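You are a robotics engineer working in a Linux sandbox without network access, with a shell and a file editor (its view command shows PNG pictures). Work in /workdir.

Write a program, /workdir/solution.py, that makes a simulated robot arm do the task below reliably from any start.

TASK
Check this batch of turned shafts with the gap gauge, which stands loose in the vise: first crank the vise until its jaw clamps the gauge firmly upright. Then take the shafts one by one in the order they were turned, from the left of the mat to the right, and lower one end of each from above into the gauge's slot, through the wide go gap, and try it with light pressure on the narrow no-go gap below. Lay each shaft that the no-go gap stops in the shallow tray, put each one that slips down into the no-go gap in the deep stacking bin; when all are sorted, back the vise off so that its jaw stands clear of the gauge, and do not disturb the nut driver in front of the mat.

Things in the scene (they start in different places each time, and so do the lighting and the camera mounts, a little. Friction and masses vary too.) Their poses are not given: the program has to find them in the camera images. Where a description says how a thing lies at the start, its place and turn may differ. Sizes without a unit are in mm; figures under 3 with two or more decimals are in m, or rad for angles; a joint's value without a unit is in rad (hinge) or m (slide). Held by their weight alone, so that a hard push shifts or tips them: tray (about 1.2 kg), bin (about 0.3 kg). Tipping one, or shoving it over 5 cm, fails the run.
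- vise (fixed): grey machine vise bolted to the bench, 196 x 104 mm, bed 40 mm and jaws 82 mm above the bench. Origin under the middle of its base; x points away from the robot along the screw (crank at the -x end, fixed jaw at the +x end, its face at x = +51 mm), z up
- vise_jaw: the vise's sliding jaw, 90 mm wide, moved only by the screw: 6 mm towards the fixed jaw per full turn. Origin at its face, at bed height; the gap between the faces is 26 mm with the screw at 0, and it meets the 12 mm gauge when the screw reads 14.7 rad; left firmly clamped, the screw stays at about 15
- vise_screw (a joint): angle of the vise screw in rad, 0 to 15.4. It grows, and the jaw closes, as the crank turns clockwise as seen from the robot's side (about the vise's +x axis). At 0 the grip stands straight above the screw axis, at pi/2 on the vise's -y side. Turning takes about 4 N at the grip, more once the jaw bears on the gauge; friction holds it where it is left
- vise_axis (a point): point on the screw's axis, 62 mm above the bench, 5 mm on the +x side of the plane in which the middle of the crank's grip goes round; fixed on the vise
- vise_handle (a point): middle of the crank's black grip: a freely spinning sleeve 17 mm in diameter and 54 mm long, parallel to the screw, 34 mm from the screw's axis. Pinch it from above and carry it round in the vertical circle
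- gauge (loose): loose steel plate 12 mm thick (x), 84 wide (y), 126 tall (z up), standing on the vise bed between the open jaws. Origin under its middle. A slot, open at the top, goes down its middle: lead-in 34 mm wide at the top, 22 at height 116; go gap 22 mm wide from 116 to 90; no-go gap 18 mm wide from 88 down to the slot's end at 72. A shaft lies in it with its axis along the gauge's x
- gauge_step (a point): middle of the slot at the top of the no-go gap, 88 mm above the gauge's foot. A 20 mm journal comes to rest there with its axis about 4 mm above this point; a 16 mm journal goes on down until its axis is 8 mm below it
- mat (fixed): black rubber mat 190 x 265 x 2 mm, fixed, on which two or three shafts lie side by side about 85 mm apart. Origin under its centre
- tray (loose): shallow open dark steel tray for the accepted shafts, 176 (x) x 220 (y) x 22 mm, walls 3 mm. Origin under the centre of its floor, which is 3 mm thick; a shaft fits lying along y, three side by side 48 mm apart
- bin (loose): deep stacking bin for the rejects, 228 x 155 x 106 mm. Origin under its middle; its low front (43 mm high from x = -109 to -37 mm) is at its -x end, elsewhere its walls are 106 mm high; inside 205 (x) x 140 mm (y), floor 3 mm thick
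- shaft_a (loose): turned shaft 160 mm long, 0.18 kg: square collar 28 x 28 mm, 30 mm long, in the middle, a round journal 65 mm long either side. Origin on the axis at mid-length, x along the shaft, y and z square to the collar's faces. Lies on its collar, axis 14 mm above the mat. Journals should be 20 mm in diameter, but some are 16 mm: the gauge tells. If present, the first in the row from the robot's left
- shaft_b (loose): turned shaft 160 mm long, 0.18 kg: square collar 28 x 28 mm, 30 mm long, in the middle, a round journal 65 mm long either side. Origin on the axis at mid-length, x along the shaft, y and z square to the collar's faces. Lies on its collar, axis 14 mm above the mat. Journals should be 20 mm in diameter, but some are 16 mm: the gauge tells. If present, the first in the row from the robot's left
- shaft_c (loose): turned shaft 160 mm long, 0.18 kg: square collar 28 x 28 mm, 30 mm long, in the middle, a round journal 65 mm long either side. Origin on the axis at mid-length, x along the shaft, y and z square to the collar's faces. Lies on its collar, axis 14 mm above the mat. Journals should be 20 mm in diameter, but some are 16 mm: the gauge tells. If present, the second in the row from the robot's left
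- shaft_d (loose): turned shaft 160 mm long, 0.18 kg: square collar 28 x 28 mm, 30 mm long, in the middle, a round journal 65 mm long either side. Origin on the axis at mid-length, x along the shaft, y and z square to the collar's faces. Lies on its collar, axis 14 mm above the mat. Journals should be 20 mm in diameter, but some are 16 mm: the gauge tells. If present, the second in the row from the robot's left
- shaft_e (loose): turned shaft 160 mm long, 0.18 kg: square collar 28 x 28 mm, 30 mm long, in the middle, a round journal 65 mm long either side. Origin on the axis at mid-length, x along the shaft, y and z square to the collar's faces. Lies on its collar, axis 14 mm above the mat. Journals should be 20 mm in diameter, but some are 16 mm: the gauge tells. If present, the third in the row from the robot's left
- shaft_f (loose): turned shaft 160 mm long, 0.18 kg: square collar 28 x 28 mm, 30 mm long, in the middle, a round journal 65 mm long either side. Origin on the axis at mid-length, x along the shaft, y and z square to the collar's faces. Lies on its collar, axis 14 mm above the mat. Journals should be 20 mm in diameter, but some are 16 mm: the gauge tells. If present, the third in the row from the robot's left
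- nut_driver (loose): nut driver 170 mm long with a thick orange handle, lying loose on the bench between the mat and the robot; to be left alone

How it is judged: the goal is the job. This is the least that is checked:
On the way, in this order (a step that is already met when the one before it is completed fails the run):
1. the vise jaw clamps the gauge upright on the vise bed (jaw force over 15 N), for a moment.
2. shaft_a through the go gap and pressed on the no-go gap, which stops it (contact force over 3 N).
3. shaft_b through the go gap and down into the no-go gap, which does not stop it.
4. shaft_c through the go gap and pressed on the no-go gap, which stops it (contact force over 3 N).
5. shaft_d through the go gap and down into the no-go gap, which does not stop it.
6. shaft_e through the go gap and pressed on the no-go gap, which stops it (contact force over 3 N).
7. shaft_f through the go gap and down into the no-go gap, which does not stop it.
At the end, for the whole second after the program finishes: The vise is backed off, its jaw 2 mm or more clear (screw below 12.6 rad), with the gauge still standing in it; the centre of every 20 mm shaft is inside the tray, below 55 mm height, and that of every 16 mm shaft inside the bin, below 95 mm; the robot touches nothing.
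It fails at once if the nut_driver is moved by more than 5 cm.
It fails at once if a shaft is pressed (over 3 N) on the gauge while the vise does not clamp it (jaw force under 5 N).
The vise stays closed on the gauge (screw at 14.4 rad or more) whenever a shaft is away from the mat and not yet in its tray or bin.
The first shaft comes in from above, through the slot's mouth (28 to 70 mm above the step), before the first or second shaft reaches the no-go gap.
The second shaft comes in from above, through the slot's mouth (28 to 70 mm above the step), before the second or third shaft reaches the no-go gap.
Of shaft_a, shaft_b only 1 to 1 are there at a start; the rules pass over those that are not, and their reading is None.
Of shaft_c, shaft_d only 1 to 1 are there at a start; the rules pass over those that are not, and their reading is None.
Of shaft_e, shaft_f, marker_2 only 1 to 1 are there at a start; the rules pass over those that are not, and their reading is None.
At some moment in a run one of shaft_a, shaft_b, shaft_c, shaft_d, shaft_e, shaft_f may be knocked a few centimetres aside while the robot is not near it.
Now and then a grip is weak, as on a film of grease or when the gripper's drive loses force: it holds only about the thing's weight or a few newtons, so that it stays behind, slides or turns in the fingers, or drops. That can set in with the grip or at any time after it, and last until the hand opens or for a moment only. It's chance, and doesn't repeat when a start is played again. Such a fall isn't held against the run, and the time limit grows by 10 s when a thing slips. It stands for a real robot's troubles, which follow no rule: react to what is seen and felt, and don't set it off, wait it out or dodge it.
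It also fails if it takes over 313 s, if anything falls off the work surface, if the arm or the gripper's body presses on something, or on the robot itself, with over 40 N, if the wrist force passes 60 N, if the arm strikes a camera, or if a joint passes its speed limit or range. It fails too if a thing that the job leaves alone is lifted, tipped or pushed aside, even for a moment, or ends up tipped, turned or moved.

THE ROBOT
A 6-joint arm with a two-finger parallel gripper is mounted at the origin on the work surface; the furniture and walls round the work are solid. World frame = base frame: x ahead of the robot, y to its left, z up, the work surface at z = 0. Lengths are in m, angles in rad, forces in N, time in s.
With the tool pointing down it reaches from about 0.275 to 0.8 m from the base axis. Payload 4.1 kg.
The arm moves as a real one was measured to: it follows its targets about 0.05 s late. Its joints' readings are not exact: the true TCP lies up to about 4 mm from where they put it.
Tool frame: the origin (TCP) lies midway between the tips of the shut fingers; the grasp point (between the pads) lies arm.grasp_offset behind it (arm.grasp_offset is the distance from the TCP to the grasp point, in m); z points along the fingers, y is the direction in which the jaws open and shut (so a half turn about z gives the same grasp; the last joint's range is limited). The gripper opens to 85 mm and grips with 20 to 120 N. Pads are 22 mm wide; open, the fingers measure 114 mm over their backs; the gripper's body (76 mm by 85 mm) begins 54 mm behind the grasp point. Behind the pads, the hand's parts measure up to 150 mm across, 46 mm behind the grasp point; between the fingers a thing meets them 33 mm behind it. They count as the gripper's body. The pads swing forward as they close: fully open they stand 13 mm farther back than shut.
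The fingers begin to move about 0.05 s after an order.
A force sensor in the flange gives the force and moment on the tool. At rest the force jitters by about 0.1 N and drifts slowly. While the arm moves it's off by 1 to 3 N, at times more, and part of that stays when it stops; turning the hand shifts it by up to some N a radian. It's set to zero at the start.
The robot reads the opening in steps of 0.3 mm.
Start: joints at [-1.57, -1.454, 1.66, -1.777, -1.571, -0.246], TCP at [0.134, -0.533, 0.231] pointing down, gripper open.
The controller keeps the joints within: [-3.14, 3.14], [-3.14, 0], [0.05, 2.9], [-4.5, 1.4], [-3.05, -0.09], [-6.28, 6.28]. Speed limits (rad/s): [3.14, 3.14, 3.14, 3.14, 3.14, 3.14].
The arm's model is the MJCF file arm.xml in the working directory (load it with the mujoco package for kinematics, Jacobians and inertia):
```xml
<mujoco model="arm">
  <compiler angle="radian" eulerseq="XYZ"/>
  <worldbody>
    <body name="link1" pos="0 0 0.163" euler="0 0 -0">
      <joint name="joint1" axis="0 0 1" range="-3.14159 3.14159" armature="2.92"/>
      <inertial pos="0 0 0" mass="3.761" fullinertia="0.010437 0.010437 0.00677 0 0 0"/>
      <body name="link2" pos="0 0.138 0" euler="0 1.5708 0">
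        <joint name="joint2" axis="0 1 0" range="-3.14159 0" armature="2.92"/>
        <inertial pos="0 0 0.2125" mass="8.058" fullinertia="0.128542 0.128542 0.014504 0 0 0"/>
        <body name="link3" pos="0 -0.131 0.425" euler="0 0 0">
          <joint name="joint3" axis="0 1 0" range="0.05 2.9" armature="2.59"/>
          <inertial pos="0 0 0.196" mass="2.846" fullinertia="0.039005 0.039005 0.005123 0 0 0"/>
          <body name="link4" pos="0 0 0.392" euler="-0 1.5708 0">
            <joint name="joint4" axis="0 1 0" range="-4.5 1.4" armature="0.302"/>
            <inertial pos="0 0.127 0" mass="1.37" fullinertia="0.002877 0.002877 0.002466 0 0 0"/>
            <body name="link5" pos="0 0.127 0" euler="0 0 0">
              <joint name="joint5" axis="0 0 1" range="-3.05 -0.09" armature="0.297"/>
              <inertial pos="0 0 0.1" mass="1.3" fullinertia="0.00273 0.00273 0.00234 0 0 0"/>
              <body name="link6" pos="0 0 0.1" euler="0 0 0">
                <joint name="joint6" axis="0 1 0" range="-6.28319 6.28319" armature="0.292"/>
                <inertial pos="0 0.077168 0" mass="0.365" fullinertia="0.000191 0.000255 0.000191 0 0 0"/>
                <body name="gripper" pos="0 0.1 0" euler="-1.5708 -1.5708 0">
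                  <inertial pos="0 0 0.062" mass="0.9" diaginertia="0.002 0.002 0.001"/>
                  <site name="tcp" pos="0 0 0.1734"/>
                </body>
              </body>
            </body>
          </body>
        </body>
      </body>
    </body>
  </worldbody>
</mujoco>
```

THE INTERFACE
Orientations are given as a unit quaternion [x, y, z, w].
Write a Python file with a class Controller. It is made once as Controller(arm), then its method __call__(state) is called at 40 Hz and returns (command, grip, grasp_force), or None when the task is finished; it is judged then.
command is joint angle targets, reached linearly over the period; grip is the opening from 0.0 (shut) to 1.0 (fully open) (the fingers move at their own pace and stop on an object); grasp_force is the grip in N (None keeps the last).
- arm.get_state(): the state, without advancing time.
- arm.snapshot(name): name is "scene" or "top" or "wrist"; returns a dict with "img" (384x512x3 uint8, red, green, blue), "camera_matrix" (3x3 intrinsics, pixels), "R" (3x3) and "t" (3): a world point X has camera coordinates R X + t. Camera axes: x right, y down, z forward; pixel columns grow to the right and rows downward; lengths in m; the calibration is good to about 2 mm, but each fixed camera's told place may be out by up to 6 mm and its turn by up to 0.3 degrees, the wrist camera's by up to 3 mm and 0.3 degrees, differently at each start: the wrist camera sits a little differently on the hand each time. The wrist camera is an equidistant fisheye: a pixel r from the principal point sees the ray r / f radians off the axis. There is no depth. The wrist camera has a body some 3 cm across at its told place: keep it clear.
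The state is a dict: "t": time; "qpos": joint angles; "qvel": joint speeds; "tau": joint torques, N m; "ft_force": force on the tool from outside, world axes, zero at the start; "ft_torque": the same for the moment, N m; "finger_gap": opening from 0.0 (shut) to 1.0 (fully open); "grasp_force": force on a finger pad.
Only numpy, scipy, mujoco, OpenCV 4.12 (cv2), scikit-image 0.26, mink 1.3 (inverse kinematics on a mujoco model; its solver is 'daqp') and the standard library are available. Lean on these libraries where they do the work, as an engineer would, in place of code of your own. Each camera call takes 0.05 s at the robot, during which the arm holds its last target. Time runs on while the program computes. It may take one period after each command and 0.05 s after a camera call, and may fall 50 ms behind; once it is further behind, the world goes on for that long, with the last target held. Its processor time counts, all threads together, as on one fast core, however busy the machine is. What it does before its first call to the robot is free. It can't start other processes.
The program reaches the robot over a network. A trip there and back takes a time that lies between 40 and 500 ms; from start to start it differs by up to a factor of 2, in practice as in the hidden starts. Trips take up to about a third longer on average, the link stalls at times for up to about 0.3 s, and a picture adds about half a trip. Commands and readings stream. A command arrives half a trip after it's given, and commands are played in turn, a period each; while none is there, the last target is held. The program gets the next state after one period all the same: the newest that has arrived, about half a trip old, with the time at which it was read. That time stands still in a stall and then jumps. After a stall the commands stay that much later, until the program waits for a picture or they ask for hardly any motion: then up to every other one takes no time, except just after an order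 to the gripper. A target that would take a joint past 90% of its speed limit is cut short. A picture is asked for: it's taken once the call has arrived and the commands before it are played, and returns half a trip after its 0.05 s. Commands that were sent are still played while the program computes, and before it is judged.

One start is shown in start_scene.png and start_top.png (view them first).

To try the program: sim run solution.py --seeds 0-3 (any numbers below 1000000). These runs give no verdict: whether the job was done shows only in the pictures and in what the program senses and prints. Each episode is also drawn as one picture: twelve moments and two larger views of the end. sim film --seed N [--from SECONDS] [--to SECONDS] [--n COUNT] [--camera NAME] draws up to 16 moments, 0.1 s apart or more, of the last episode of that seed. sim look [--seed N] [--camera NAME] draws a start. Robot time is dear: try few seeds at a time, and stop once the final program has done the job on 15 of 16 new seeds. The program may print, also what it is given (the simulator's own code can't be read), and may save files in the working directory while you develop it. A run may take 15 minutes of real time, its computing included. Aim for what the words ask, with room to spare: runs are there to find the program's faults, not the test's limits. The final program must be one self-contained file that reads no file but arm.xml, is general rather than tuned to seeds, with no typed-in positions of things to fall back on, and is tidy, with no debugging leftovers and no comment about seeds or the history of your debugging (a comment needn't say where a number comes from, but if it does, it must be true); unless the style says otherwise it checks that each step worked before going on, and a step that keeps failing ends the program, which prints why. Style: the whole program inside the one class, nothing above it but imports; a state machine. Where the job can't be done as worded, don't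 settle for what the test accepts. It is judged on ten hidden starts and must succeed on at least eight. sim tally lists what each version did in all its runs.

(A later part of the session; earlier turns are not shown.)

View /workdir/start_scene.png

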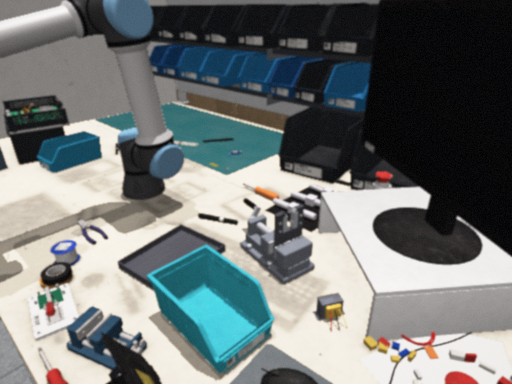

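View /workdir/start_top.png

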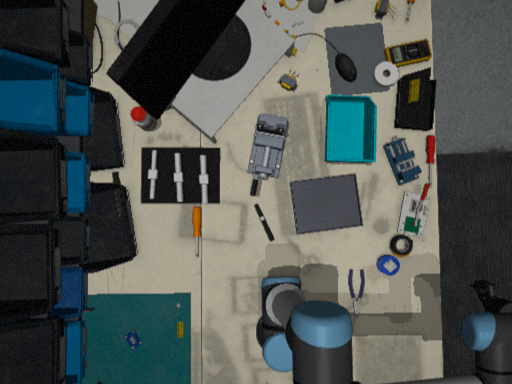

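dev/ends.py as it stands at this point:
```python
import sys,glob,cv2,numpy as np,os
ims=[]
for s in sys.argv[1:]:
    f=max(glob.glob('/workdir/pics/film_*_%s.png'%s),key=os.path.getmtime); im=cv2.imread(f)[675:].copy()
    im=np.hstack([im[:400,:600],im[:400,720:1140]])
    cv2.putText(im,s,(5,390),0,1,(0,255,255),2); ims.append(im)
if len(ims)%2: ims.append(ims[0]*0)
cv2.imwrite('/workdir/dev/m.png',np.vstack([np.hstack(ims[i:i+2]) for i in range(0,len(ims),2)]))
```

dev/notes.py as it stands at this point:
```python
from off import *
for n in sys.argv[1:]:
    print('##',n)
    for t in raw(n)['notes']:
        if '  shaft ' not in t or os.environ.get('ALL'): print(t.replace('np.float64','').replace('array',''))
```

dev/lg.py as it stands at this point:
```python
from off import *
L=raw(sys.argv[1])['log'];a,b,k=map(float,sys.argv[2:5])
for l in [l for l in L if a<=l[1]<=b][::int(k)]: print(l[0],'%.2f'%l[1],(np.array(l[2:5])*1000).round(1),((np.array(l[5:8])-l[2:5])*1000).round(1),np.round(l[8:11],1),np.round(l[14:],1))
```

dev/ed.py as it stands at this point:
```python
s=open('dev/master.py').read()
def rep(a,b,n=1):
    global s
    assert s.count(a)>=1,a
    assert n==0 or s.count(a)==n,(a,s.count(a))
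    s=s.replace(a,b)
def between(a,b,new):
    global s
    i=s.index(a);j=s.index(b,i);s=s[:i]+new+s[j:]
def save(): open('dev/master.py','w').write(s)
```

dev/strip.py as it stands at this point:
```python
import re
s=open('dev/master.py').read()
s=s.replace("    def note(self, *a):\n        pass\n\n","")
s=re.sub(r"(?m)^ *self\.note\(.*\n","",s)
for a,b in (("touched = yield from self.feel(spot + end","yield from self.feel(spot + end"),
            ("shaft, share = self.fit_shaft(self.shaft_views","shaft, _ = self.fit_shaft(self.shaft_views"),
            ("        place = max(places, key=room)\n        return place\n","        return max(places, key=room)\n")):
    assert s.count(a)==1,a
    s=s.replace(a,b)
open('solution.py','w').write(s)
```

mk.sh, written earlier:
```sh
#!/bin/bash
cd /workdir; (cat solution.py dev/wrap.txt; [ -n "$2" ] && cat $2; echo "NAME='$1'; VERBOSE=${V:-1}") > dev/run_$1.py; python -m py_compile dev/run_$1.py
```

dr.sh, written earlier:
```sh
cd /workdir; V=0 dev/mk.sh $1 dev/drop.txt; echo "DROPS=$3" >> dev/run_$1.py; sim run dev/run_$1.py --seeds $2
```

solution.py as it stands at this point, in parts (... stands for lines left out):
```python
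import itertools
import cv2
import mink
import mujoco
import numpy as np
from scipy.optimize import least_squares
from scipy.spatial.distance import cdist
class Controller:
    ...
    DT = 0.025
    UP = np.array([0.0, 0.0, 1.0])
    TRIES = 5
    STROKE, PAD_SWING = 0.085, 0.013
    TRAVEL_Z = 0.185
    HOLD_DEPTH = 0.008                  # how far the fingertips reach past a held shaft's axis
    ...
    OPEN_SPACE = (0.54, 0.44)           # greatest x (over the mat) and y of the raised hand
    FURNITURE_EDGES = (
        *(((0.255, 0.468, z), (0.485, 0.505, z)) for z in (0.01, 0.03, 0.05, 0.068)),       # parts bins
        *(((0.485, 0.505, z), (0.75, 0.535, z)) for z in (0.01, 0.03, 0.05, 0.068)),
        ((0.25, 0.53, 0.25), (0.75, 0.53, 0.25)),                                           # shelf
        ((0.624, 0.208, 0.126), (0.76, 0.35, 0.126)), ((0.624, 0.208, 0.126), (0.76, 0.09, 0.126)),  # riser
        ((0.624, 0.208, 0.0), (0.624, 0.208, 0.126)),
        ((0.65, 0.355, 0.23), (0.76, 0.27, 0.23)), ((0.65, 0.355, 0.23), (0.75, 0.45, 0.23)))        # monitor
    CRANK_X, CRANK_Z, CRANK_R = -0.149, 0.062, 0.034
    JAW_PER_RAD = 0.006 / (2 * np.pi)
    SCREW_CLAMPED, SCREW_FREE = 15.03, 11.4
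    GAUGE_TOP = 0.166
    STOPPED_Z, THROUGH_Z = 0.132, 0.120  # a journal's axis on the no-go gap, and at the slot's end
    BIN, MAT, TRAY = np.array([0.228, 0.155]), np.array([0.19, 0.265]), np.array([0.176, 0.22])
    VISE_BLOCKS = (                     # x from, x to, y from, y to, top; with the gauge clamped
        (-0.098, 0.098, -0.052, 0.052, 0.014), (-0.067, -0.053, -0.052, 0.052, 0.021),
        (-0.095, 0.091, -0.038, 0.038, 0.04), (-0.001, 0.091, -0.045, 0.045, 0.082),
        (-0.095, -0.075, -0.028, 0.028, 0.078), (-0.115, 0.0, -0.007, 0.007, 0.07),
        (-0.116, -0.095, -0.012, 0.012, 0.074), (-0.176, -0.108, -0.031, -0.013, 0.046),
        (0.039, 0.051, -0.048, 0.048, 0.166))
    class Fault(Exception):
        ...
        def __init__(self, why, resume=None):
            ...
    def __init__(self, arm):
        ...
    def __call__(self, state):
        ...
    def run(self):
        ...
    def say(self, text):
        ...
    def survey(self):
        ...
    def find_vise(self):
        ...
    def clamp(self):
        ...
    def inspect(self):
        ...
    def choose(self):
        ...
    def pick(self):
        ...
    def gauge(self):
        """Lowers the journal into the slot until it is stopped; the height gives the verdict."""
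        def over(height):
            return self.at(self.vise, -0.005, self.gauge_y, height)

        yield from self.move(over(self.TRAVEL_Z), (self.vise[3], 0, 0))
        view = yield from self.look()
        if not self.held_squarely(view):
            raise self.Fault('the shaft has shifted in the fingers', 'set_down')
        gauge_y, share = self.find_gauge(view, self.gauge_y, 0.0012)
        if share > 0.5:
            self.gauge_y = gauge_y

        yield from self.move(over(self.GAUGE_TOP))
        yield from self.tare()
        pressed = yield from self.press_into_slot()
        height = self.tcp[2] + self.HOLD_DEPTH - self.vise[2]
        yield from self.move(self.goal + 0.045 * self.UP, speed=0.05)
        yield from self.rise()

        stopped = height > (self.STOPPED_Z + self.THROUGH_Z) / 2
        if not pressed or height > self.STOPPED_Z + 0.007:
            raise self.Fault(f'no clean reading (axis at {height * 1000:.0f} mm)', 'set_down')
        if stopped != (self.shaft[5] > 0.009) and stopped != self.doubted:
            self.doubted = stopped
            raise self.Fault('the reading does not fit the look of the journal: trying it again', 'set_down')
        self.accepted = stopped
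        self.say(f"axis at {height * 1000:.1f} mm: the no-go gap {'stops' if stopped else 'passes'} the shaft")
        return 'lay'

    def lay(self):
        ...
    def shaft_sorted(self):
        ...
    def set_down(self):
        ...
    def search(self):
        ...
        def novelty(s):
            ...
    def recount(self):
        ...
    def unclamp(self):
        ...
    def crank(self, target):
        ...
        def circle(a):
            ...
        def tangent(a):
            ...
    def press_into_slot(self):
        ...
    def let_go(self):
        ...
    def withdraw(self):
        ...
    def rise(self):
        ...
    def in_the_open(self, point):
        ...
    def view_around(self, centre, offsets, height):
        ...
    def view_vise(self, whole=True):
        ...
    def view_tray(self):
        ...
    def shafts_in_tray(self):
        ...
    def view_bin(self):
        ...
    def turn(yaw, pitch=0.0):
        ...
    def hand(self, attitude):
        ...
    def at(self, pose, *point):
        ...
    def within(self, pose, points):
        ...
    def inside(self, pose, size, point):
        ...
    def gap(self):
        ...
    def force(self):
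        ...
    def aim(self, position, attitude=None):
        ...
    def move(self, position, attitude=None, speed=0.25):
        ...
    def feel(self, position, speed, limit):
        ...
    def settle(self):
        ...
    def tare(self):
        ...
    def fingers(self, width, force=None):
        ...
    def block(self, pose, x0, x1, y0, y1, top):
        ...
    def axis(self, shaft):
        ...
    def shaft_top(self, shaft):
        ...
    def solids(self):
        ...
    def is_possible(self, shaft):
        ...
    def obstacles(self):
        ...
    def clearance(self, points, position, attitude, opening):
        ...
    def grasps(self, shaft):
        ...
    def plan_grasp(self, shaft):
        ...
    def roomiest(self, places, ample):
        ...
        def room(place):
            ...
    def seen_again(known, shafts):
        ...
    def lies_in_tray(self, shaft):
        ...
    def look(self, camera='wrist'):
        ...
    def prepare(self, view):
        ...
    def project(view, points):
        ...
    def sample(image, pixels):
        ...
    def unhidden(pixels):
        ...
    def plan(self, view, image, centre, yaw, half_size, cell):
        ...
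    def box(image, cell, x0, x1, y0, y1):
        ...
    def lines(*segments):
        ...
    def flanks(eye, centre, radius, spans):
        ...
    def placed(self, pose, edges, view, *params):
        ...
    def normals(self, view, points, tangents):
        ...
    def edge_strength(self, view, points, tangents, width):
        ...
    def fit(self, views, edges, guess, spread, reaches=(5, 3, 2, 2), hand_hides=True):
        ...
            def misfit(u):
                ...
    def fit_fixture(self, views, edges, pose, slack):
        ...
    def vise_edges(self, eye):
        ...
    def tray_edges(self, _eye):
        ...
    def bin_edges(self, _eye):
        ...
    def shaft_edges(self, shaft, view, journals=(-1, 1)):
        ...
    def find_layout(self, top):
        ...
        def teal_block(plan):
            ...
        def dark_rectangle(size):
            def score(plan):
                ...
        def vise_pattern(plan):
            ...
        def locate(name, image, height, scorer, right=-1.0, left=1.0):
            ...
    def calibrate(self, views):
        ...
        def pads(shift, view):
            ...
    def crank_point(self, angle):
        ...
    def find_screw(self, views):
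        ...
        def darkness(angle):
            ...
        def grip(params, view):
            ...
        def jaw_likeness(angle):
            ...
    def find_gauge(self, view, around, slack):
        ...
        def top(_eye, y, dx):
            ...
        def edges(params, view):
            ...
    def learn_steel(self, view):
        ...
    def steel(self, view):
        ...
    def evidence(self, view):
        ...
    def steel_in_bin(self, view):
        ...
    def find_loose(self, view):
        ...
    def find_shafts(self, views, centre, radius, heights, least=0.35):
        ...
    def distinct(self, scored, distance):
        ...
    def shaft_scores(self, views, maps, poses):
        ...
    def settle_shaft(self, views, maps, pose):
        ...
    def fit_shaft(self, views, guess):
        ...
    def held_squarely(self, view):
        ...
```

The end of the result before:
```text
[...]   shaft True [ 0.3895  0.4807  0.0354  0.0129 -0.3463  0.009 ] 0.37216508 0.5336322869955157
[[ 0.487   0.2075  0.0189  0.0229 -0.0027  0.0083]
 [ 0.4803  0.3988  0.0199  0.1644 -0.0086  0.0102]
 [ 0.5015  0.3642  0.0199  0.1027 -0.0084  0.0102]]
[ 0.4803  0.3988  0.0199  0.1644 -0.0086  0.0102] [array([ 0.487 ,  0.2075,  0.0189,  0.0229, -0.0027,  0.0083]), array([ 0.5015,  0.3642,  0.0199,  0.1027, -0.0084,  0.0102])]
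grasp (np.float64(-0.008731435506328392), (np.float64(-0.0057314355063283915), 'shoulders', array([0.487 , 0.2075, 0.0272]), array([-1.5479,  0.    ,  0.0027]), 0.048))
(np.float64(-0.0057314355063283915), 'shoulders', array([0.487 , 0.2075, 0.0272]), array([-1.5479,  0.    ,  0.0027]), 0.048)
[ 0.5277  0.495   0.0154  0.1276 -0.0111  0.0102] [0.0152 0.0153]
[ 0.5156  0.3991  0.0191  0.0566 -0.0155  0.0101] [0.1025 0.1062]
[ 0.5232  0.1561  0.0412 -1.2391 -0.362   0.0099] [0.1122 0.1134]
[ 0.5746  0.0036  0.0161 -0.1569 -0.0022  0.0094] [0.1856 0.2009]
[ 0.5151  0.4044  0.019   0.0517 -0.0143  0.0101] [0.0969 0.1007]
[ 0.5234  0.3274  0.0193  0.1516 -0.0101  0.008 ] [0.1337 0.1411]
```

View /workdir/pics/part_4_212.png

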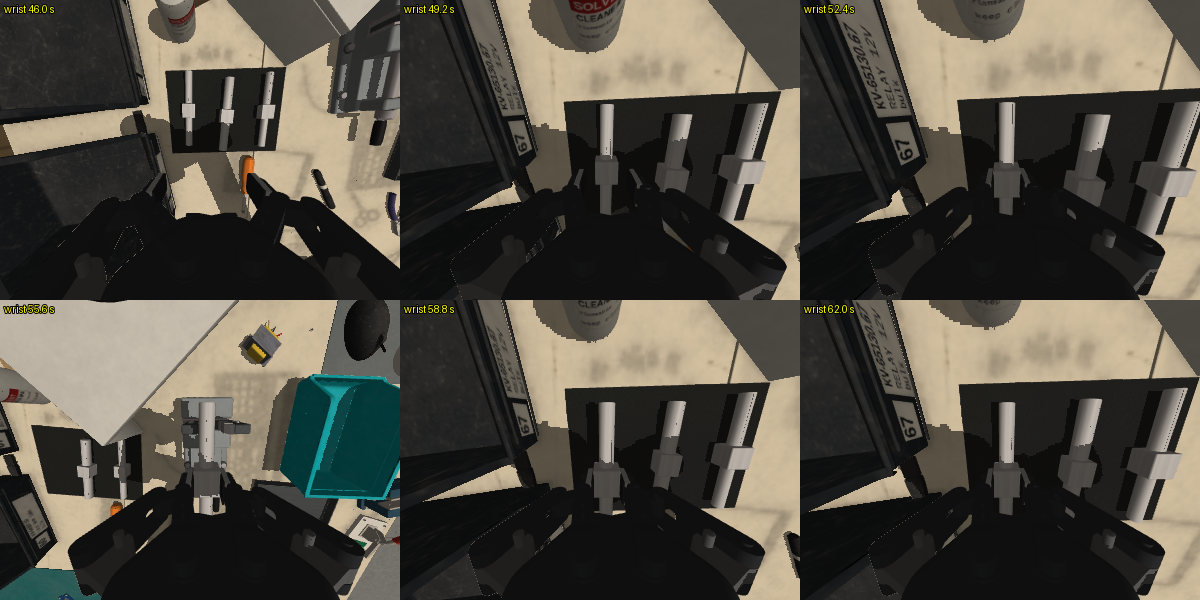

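```bash
cd /workdir && V=0 dev/mk.sh r7; (sim run dev/run_r7.py --seeds 210 > dev/o1 2>&1 &  bash dev/dr.sh d5 216 "[('gauge',0.55),('lay',2.6)]" > dev/o2 2>&1; wait); cat dev/o1 dev/o2 | grep -v -E "vise tight|drawn|printed"; python dev/ends.py 210 216; sim tally | tail -4
```

View /workdir/dev/m.png

```text
seed 210: ran (241.47 s, 7.43 s of it while the program computed)
  peaks (forces smoothed over 0.04 s; joint_speed as a share of its limit): {'wrist_N': 37.21, 'joint_speed': 0.58}
    LOG r7_0
      40.7 s  pick: the shaft is no longer where it was
      53.8 s  the shaft was hemmed in: moving it to a free place by its shoulders
      85.0 s  gauge: the reading does not fit the look of the journal: trying it again
     122.2 s  axis at 131.6 mm: the no-go gap stops the shaft
     132.2 s  the shaft is in the tray
     161.6 s  axis at 131.4 mm: the no-go gap stops the shaft
     174.5 s  the shaft is in the tray
     207.2 s  axis at 120.0 mm: the no-go gap passes the shaft
     214.1 s  the shaft is in the bin
     240.1 s  vise backed off: screw at 11.34 rad
     240.1 s  all shafts are sorted and the gauge is free
1 run
seed 216: ran (257.91 s, 7.54 s of it while the program computed)
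  peaks (forces smoothed over 0.04 s; joint_speed as a share of its limit): {'wrist_N': 35.78, 'joint_speed': 0.52}
    LOG d5_0
      49.4 s  FORCED DROP ('gauge', 0.55) at [-0.1285  0.2966  0.1829]
      50.1 s  gauge: the shaft has slipped from the fingers
      73.4 s  gauge: the reading does not fit the look of the journal: trying it again
     113.9 s  axis at 131.3 mm: the no-go gap stops the shaft
     116.7 s  FORCED DROP ('lay', 2.6) at [-0.2636 -0.2564  0.1826]
     117.3 s  lay: the shaft has slipped from the fingers
     123.2 s  the shaft is in the tray
     148.6 s  the shaft was hemmed in: moving it to a free place by its shoulders
     180.6 s  axis at 119.8 mm: the no-go gap passes the shaft
     187.8 s  the shaft is in the bin
     221.6 s  axis at 119.9 mm: the no-go gap passes the shaft
     229.3 s  the shaft is in the bin
     256.5 s  vise backed off: screw at 11.31 rad
     256.5 s  all shafts are sorted and the gauge is free
1 run
version 20, solution.py as it stands: 6 runs, on seeds 210-215; peak wrist force 36 N, highest fall 5 mm, largest shift of a thing to be left alone 1 mm
version 21, dev/run_e5.py: 1 runs, on seeds 210; peak wrist force 35 N, highest fall 0 mm, largest shift of a thing to be left alone 0 mm
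version 22, dev/run_r7.py: 1 runs, on seeds 210; peak wrist force 37 N, highest fall 10 mm, largest shift of a thing to be left alone 0 mm
version 23, dev/run_d5.py: 1 runs, on seeds 216; peak wrist force 36 N, highest fall 148 mm, largest shift of a thing to be left alone 0 mm
```

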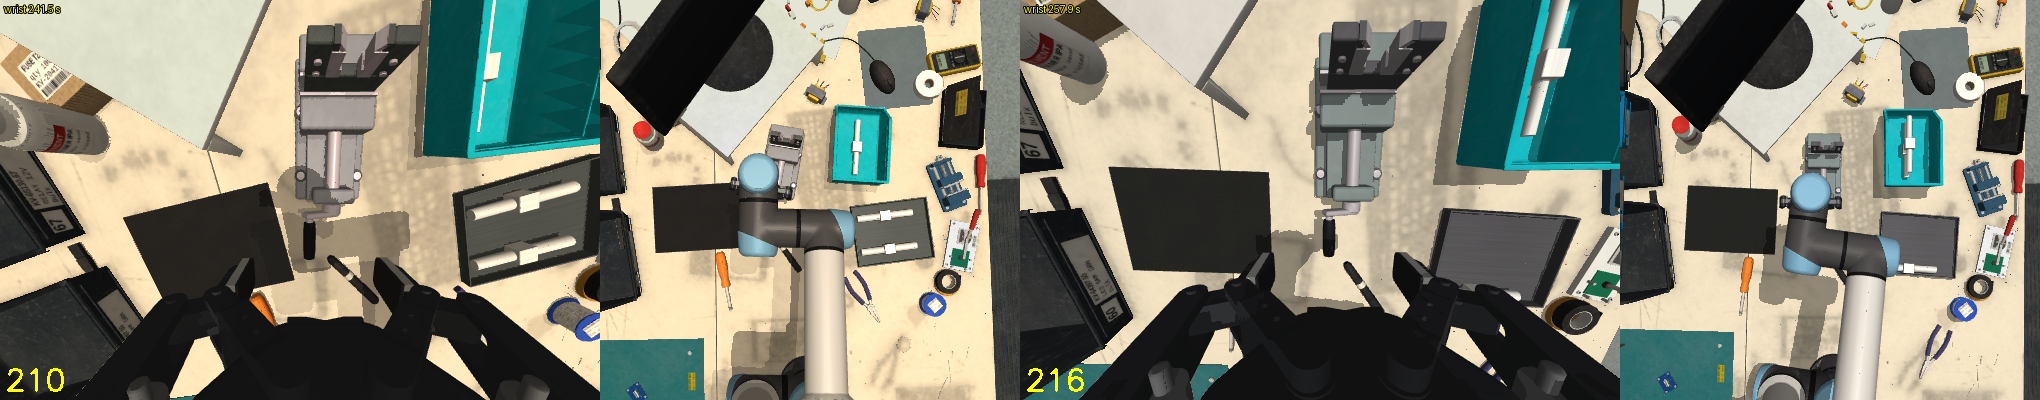

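```bash
cd /workdir && for n in r7_0 d5_0; do python dev/notes.py $n | grep -E "held|pressed|gripped|pick \[|reading" | head -12| cut -c1-150; done; python dev/lg.py r7_0 76 85 12; python dev/lg.py d5_0 64 73 12; python dev/lg.py r2_0 54 63.5 12
```

```text
  40.7 [12] pick [ 0.478   0.3894  0.0168 -0.0443 -0.0154  0.0103] 0.6775 0.2717
  44.9 [15] pick [ 0.4791  0.3987  0.0192  0.1638 -0.0115  0.0102] 0.942 0.9565
  52.4 [15] gripped 0.0274 [-2.9268 -1.3013  5.2829] True [ 0.0001  0.0002 -0.    ]
  66.6 [19] pick [0.4682 0.2866 0.0187 0.0524 0.003  0.0102] 0.9402 0.9565
  71.2 [19] gripped 0.026 [-2.864  -3.0018  8.2413] False [ 0.0002 -0.0001  0.0004]
  74.2 [20] held [-0.0014  0.0003 -0.0001] [ 0.0074 -0.0319 -0.    ] 0.9483 0.0268
  83.8 [20] pressed True 0.1194 [-2.7037 -0.3083  6.9797] -0.0003
  85.0 [20] == gauge: the reading does not fit the look of the journal: trying it again
 107.4 [26] pick [ 0.4793  0.2881  0.0192  0.0549 -0.0008  0.0102] 0.9565 0.9674
 111.9 [26] gripped 0.026 [-2.0044 -2.5458  7.2495] False [ 0.0002 -0.0001  0.0004]
 115.0 [27] held [-0.0014  0.0002 -0.0003] [ 0.0111 -0.0376 -0.    ] 0.8793 0.026
 121.0 [27] pressed True 0.1316 [-1.8088 -0.3088  7.3746] -0.0002
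  42.6 [12] pick [ 0.4534  0.3857  0.0187 -0.0464 -0.006   0.0101] 0.9819 0.9783
  47.4 [12] gripped 0.026 [-1.1078 -2.2067  5.2751] False [0.0002 0.     0.0004]
  56.0 [16] pick [ 0.5213  0.1927  0.017  -0.0915  0.0229  0.0099] 0.913 0.9022
  60.8 [16] gripped 0.026 [-2.9434 -1.4812  6.7421] False [ 0.0001 -0.0001  0.0003]
  63.7 [17] held [ 0.0003  0.0002 -0.0008] [ 0.0088 -0.0388  0.    ] 0.8448 0.026
  72.1 [17] pressed True 0.1231 [-1.9182 -0.8101  7.1911] -0.0002
  73.4 [17] == gauge: the reading does not fit the look of the journal: trying it again
  98.3 [23] pick [ 0.4571  0.3862  0.0193 -0.0554  0.0022  0.0102] 0.9783 0.9674
 103.0 [23] gripped 0.026 [-0.9957 -1.8106  5.757 ] False [0.0002 0.     0.0004]
 106.5 [24] held [0.0012 0.0009 0.0024] [-0.0046  0.0278 -0.    ] 0.7069 0.026
 112.7 [24] pressed True 0.1313 [-2.1617 -0.7266  7.5773] -0.0002
 116.7 [25] held [-0.0006  0.0004 -0.0007] [ 0.0018 -0.0334 -0.    ] 0.931 0.026
gauge 76.00 [626.3  56.5 154.8] [ 0.1 -0.  -2.2] [ 0.   0.1 -0.3] [26.8 53.3]
gauge 76.30 [626.3  56.5 151.6] [ 0.1 -0.  -1.8] [-0.2 -0.2 -0.1] [26.8 53.3]
gauge 76.60 [626.3  56.5 148.6] [ 0.1 -0.  -2.9] [-0.3 -0.4 -0.1] [26.8 53.3]
gauge 76.90 [626.3  56.5 144.4] [ 0.1 -0.  -2.9] [-0.3 -0.1  0.1] [26.8 53.3]
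gauge 77.20 [626.3  56.5 140.3] [ 0.1 -0.  -2.9] [-0.2  0.2 -0.1] [26.8 53.3]
gauge 77.51 [626.3  56.5 136.2] [ 0.1 -0.  -1.9] [-0.2  0.  -0.6] [26.8 53.3]
gauge 77.80 [626.3  56.5 133.5] [ 0.1 -0.  -1.1] [-0.   0.  -0.3] [26.8 53.3]
gauge 78.10 [626.3  56.5 131.9] [ 0.1 -0.  -0.7] [-0.3 -0.2 -0.1] [26.8 53.3]
gauge 78.40 [626.3  56.5 130.7] [ 0.1 -0.  -0.7] [-0.  -0.1 -0.2] [26.8 53.3]
gauge 78.71 [626.3  56.5 129.5] [ 0.1 -0.  -0.7] [-0.3  0.2 -0.4] [26.8 53.3]
gauge 79.00 [626.3  56.5 128.4] [ 0.1 -0.  -0.7] [ 0.3 -0.1  0. ] [26.8 53.4]
gauge 79.31 [626.3  56.4 127.2] [ 0.1  0.1 -0.7] [-0.2 -0.6  0.5] [26.8 53.3]
gauge 79.60 [626.3  56.4 126.1] [ 0.1  0.1 -0.7] [-0.4 -0.8  0.6] [26.8 53. ]
gauge 79.91 [626.3  56.3 125. ] [ 0.1  0.1 -0.6] [-0.5 -1.   0.4] [26.8 52.4]
gauge 80.20 [626.3  56.3 124. ] [ 0.1  0.1 -0.7] [-0.9 -1.   0.6] [26.8 51.9]
gauge 80.50 [626.3  56.3 123. ] [ 0.1  0.1 -0.6] [-0.8 -1.   0.4] [26.8 51.3]
gauge 80.81 [626.3  56.3 121.9] [ 0.1  0.1 -0.6] [-0.5 -0.8  0.6] [26.8 50.7]
gauge 81.10 [626.3  56.3 120.9] [ 0.1  0.1 -0.6] [-0.7 -0.8  0.8] [26.8 50.1]
gauge 81.40 [626.3  56.3 119.8] [ 0.1  0.1 -0.7] [-0.7 -0.4  0.7] [26.8 52.5]
gauge 81.70 [626.3  56.3 118.7] [ 0.1  0.1 -0.7] [-0.6 -0.4  0.6] [26.8 52.5]
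gauge 82.00 [626.3  56.3 117.6] [ 0.1  0.1 -0.7] [-0.7 -0.5  0.3] [26.8 52.5]
gauge 82.28 [626.3  56.3 116.6] [ 0.1  0.1 -0.7] [-0.9 -0.8  0.7] [26.6 52.5]
gauge 82.61 [626.3  56.3 115.5] [ 0.1  0.1 -0.6] [-0.5 -0.5  0.9] [26.6 52.5]
gauge 82.91 [626.4  56.3 114.5] [ 0.   0.1 -0.6] [-1.1 -0.7  2.5] [25.7 94. ]
gauge 83.21 [626.5  56.2 113.8] [-0.1  0.1 -0.5] [-2.1 -0.7  4.8] [25.7 94.4]
gauge 83.51 [626.5  56.2 113.5] [-0.2  0.1 -0.6] [-2.4 -0.5  6.3] [25.7 94.6]
gauge 83.81 [626.6  56.2 113.3] [-0.2  0.1 -0.6] [-2.8 -0.3  7. ] [25.7 94.7]
gauge 84.10 [626.2  56.2 115. ] [0.2 0.  9.4] [-0.3 -0.2 -1.3] [25.7 94.1]
gauge 84.40 [626.3  56.3 133.1] [ 0.1 -0.  12.9] [-0.4  0.  -0.6] [25.7 93.8]
gauge 84.70 [626.3  56.3 153.2] [ 0.  -0.   4.6] [ 0.3 -0.2 -0.2] [25.7 93.8]
gauge 64.01 [602.5  35.8 183.7] [ -0.1  -0.4 -15. ] [ 0.5  0.7 -1.4] [26.  88.5]
gauge 64.31 [602.2  35.4 167.9] [ 0.2 -0.   0.4] [ 0.   0.1 -1.7] [26.  88.5]
gauge 64.61 [602.4  35.4 168. ] [ 0.  -0.  -2.8] [ 0.1 -0.1  0.4] [26.  88.5]
gauge 64.91 [602.3  35.4 163.9] [ 0.1 -0.  -2.8] [ 0.4  0.1 -0.1] [26.  88.5]
gauge 65.21 [602.3  35.4 159.8] [ 0.1 -0.  -2.8] [ 0.4  0.2 -0.1] [27.4 25.5]
gauge 65.51 [602.3  35.4 155.7] [ 0.1 -0.  -2.8] [ 0.2 -0.3  0.1] [27.4 25.5]
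gauge 65.81 [602.3  35.4 151.6] [ 0.1 -0.  -2.8] [ 0.4 -0.1 -0.1] [27.4 25.5]
gauge 66.11 [602.3  35.4 147.5] [ 0.1 -0.  -2.8] [0.3 0.2 0.2] [27.4 25.5]
gauge 66.41 [602.3  35.4 143.4] [ 0.1 -0.  -2.8] [ 0.7  0.2 -0.6] [27.4 25.5]
gauge 66.71 [602.3  35.4 139.3] [ 0.1 -0.  -2.7] [ 0.2 -0.1  0.1] [27.4 25.5]
gauge 67.01 [602.3  35.4 135.6] [ 0.1 -0.  -1.6] [0.3 0.1 0.4] [27.4 25.5]
gauge 67.30 [602.3  35.4 133.3] [ 0.1 -0.  -1. ] [-0.1 -0.3  0.5] [27.4 25.5]
gauge 67.60 [602.3  35.4 131.9] [ 0.1 -0.  -0.7] [ 0.2  0.2 -0.5] [27.4 25.5]
gauge 67.91 [602.3  35.4 130.7] [ 0.1 -0.  -0.7] [ 0.6 -0.1  0.1] [27.4 25.5]
gauge 68.21 [602.3  35.4 129.5] [ 0.1 -0.  -0.7] [ 0.6 -0.2 -0.3] [27.4 25.5]
gauge 68.51 [602.3  35.4 128.4] [ 0.1 -0.  -0.7] [ 0.5 -0.1  0.2] [27.4 25.5]
gauge 68.81 [602.3  35.4 127.2] [ 0.1  0.  -0.7] [ 0.3 -0.5  0.6] [27.4 25.6]
gauge 69.11 [602.3  35.3 126.1] [ 0.1  0.1 -0.7] [ 0.  -0.6  0.6] [27.4 25.2]
gauge 69.42 [602.3  35.3 124.9] [ 0.1  0.1 -0.7] [ 0.1 -0.7  0.6] [27.4 24.8]
gauge 69.70 [602.3  35.3 123.9] [ 0.1  0.1 -0.7] [-0.  -0.6  0.7] [27.4 24.3]
gauge 70.01 [602.3  35.3 122.7] [ 0.1  0.1 -0.7] [ 0.1 -0.7  0.5] [27.4 23.8]
gauge 70.31 [602.3  35.3 121.7] [ 0.1  0.1 -0.7] [ 0.1 -0.3  0.3] [27.4 25.1]
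gauge 70.61 [602.3  35.3 120.5] [ 0.1  0.1 -0.7] [ 0.1 -0.6  0.4] [27.4 25.2]
gauge 70.91 [602.3  35.3 119.4] [ 0.1  0.1 -0.7] [-0.1 -0.8  0.2] [27.4 25.2]
gauge 71.21 [602.4  35.2 118.5] [-0.   0.1 -0.7] [-0.4 -1.2  2.7] [25.7 94.1]
gauge 71.51 [602.5  35.2 117.9] [-0.1  0.1 -0.7] [-1.4 -0.9  4.8] [25.7 94.5]
gauge 71.81 [602.6  35.2 117.5] [-0.2  0.1 -0.6] [-1.9 -0.9  6.3] [25.7 94.7]
gauge 72.10 [602.6  35.2 117.4] [-0.2  0.1 -0.5] [-1.9 -0.8  7.2] [25.7 94.8]
gauge 72.42 [602.4  35.2 118.8] [ 0.1  0.1 10.8] [-0.5 -0.4 -0.2] [25.7 94.1]
gauge 72.71 [602.3  35.3 135.1] [ 0.1 -0.  15.5] [ 0.7 -0.2  0. ] [25.7 93.8]
gauge 54.02 [615.8  37.3 151.9] [ 0.1 -0.  -2. ] [-0.2 -0.1  0.4] [26.8 47.4]
gauge 54.32 [615.8  37.3 148. ] [ 0.1 -0.  -2.1] [-0.6 -0.1  0.3] [26.8 47.4]
gauge 54.62 [615.8  37.3 144. ] [ 0.1 -0.  -2.1] [-0.2 -0.   0.3] [26.8 47.4]
gauge 54.92 [615.8  37.3 139.9] [ 0.1 -0.  -2.1] [-0.4 -0.3  0.1] [26.8 47.4]
gauge 55.22 [615.8  37.4 136. ] [ 0.1 -0.  -1.5] [-0.3 -0.   0.2] [26.8 47.4]
gauge 55.52 [615.8  37.4 133.3] [ 0.1 -0.  -0.9] [-0.3  0.   0. ] [26.8 47.4]
gauge 55.82 [615.8  37.3 131.7] [ 0.1 -0.  -0.5] [-0.1 -0.3  0.2] [26.8 47.4]
gauge 56.11 [615.8  37.3 130.5] [ 0.1 -0.  -0.5] [-0.4 -0.2  0.3] [26.8 47.4]
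gauge 56.42 [615.8  37.3 129.4] [ 0.1 -0.  -0.5] [ 0.4 -0.2 -0. ] [26.8 47.4]
gauge 56.72 [615.8  37.4 128.2] [ 0.1 -0.  -0.5] [-0.  -0.3  0.1] [26.8 47.4]
gauge 57.02 [615.8  37.3 127.1] [ 0.1 -0.  -0.5] [ 0.4 -0.2  0.1] [26.8 47.5]
gauge 57.32 [615.8  37.2 126. ] [ 0.   0.1 -0.5] [ 0.1 -1.3  0.8] [26.8 47.3]
gauge 57.61 [615.8  37.2 125. ] [ 0.   0.1 -0.5] [-0.2 -1.3  0.9] [26.8 47. ]
gauge 57.92 [615.8  37.1 124. ] [ 0.   0.1 -0.5] [-0.3 -1.3  1. ] [26.8 46.6]
gauge 58.22 [615.8  37.1 122.9] [ 0.   0.1 -0.5] [-0.5 -1.2  1.2] [26.8 46.2]
gauge 58.52 [615.8  37.1 121.9] [ 0.1  0.1 -0.5] [-0.4 -0.8  1.2] [26.8 45.8]
gauge 58.81 [615.8  37.1 120.9] [ 0.1  0.1 -0.5] [-0.4 -1.   1.1] [26.8 45.4]
gauge 59.12 [615.8  37.1 119.8] [ 0.1  0.1 -0.5] [-0.3 -0.7  0.7] [26.8 45. ]
gauge 59.42 [615.8  37.1 118.8] [ 0.1  0.1 -0.5] [-0.2 -0.4  0.9] [26.8 46.6]
gauge 59.72 [615.8  37.1 117.7] [ 0.1  0.1 -0.5] [-0.5 -0.7  0.9] [26.8 46.6]
gauge 60.02 [615.8  37.1 116.6] [ 0.1  0.1 -0.5] [-0.3 -0.6  1. ] [26.8 46.6]
gauge 60.32 [615.8  37.1 115.6] [ 0.1  0.1 -0.5] [-0.2 -1.   0.9] [26.8 46.6]
gauge 60.62 [615.8  37.1 114.5] [ 0.1  0.1 -0.5] [-0.1 -1.   0.6] [26.8 46.6]
gauge 60.92 [615.8  37.1 113.4] [ 0.1  0.  -0.5] [-0.5 -0.7  1. ] [26.8 46.6]
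gauge 61.22 [615.8  37.1 112.4] [ 0.1  0.  -0.5] [-0.8 -1.1  1.3] [25.7 93.8]
gauge 61.52 [616.   37.1 111.7] [-0.1  0.1 -0.5] [-1.1 -0.4  3.9] [25.7 94.2]
gauge 61.82 [616.   37.1 111.2] [-0.1  0.1 -0.6] [-1.7 -0.5  5.6] [25.7 94.4]
gauge 62.11 [616.1  37.1 111. ] [-0.2  0.1 -0.6] [-2.1 -0.6  6.7] [25.7 94.6]
gauge 62.42 [616.1  37.1 110.8] [-0.2  0.1  0.3] [-2.5 -0.5  7.5] [25.7 94.7]
gauge 62.72 [615.7  37.1 116.2] [ 0.2 -0.  11. ] [ 0.3 -0.4 -0.7] [25.7 93.7]
gauge 63.01 [615.8  37.1 136.3] [ 0.1 -0.  11.9] [ 0.7 -0.5  0.1] [25.7 93.7]
gauge 63.32 [615.9  37.1 153.9] [ 0.  -0.   4.1] [-0.5 -0.7  0.2] [25.7 93.7]
```

```bash
cd /workdir && cat > dev/x.py <<'E'
from ed import *
rep("""        if stopped != (self.shaft[5] > 0.009) and stopped != self.doubted:
            self.doubted = stopped
            raise self.Fault('the reading does not fit the look of the journal: trying it again', 'set_down')
""","""        if stopped != (self.shaft[5] > 0.009):
            if not self.held_squarely((yield from self.look())):
                raise self.Fault('the shaft has turned in the fingers, so the reading is void', 'set_down')
            if stopped != self.doubted:
                self.doubted = stopped
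                raise self.Fault('the reading does not fit the look of the journal: trying it again', 'set_down')
""")
save()
E
PYTHONPATH=dev python dev/x.py; python dev/strip.py; python -m pyflakes solution.py; awk 'length>120{print FNR": "length}' solution.py; md5sum solution.py; (sim run solution.py --seeds 300-302 > dev/o1 2>&1 &  sim run solution.py --seeds 303-305 > dev/o2 2>&1; wait); cat dev/o1 dev/o2 | tee dev/final_c.txt | grep -v -E "vise tight|drawn|printed|shaft is in the"; python dev/ends.py 300 301 302 303 304 305
```

View /workdir/dev/m.png

```text
78485caa59b3e0bbde11440d200ed481  solution.py
seed 300: ran (200.0 s, 4.59 s of it while the program computed)
  peaks (forces smoothed over 0.04 s; joint_speed as a share of its limit): {'wrist_N': 34.88, 'joint_speed': 0.52}
      57.9 s  axis at 119.8 mm: the no-go gap passes the shaft
      97.7 s  gauge: the shaft has turned in the fingers, so the reading is void
     123.9 s  axis at 131.6 mm: the no-go gap stops the shaft
     166.3 s  axis at 120.1 mm: the no-go gap passes the shaft
     198.6 s  vise backed off: screw at 11.33 rad
     198.6 s  all shafts are sorted and the gauge is free
seed 301: ran (195.67 s, 4.34 s of it while the program computed)
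  peaks (forces smoothed over 0.04 s; joint_speed as a share of its limit): {'wrist_N': 34.16, 'joint_speed': 0.53}
      64.4 s  axis at 131.0 mm: the no-go gap stops the shaft
      66.9 s  the shaft has shifted in the fingers: lowering it with care
     113.3 s  axis at 131.2 mm: the no-go gap stops the shaft
     160.6 s  axis at 119.8 mm: the no-go gap passes the shaft
     194.2 s  vise backed off: screw at 11.28 rad
     194.2 s  all shafts are sorted and the gauge is free
seed 302: ran (176.71 s, 3.65 s of it while the program computed)
  peaks (forces smoothed over 0.04 s; joint_speed as a share of its limit): {'wrist_N': 35.85, 'joint_speed': 0.53}
      60.8 s  axis at 119.5 mm: the no-go gap passes the shaft
     100.8 s  axis at 119.6 mm: the no-go gap passes the shaft
     138.1 s  axis at 131.4 mm: the no-go gap stops the shaft
     175.3 s  vise backed off: screw at 11.35 rad
     175.3 s  all shafts are sorted and the gauge is free
3 run
seed 303: ran (193.84 s, 4.02 s of it while the program computed)
  peaks (forces smoothed over 0.04 s; joint_speed as a share of its limit): {'wrist_N': 33.63, 'joint_speed': 0.31}
      60.7 s  axis at 125.6 mm: the no-go gap passes the shaft
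      62.0 s  the shaft has shifted in the fingers: lowering it with care
      93.8 s  the shaft was hemmed in: moving it to a free place by its journal
     123.4 s  axis at 119.6 mm: the no-go gap passes the shaft
     163.6 s  axis at 119.7 mm: the no-go gap passes the shaft
     192.4 s  vise backed off: screw at 11.28 rad
     192.4 s  all shafts are sorted and the gauge is free
seed 304: ran (137.25 s, 2.99 s of it while the program computed)
  peaks (forces smoothed over 0.04 s; joint_speed as a share of its limit): {'wrist_N': 34.08, 'joint_speed': 0.3}
      65.8 s  axis at 119.4 mm: the no-go gap passes the shaft
     105.7 s  axis at 119.5 mm: the no-go gap passes the shaft
     135.8 s  vise backed off: screw at 11.28 rad
     135.8 s  all shafts are sorted and the gauge is free
seed 305: ran (180.28 s, 3.92 s of it while the program computed)
  peaks (forces smoothed over 0.04 s; joint_speed as a share of its limit): {'wrist_N': 35.31, 'joint_speed': 0.52}
      69.0 s  axis at 120.1 mm: the no-go gap passes the shaft
     107.3 s  axis at 119.7 mm: the no-go gap passes the shaft
     143.8 s  axis at 131.4 mm: the no-go gap stops the shaft
     178.9 s  vise backed off: screw at 11.33 rad
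     178.9 s  all shafts are sorted and the gauge is free
3 run
```

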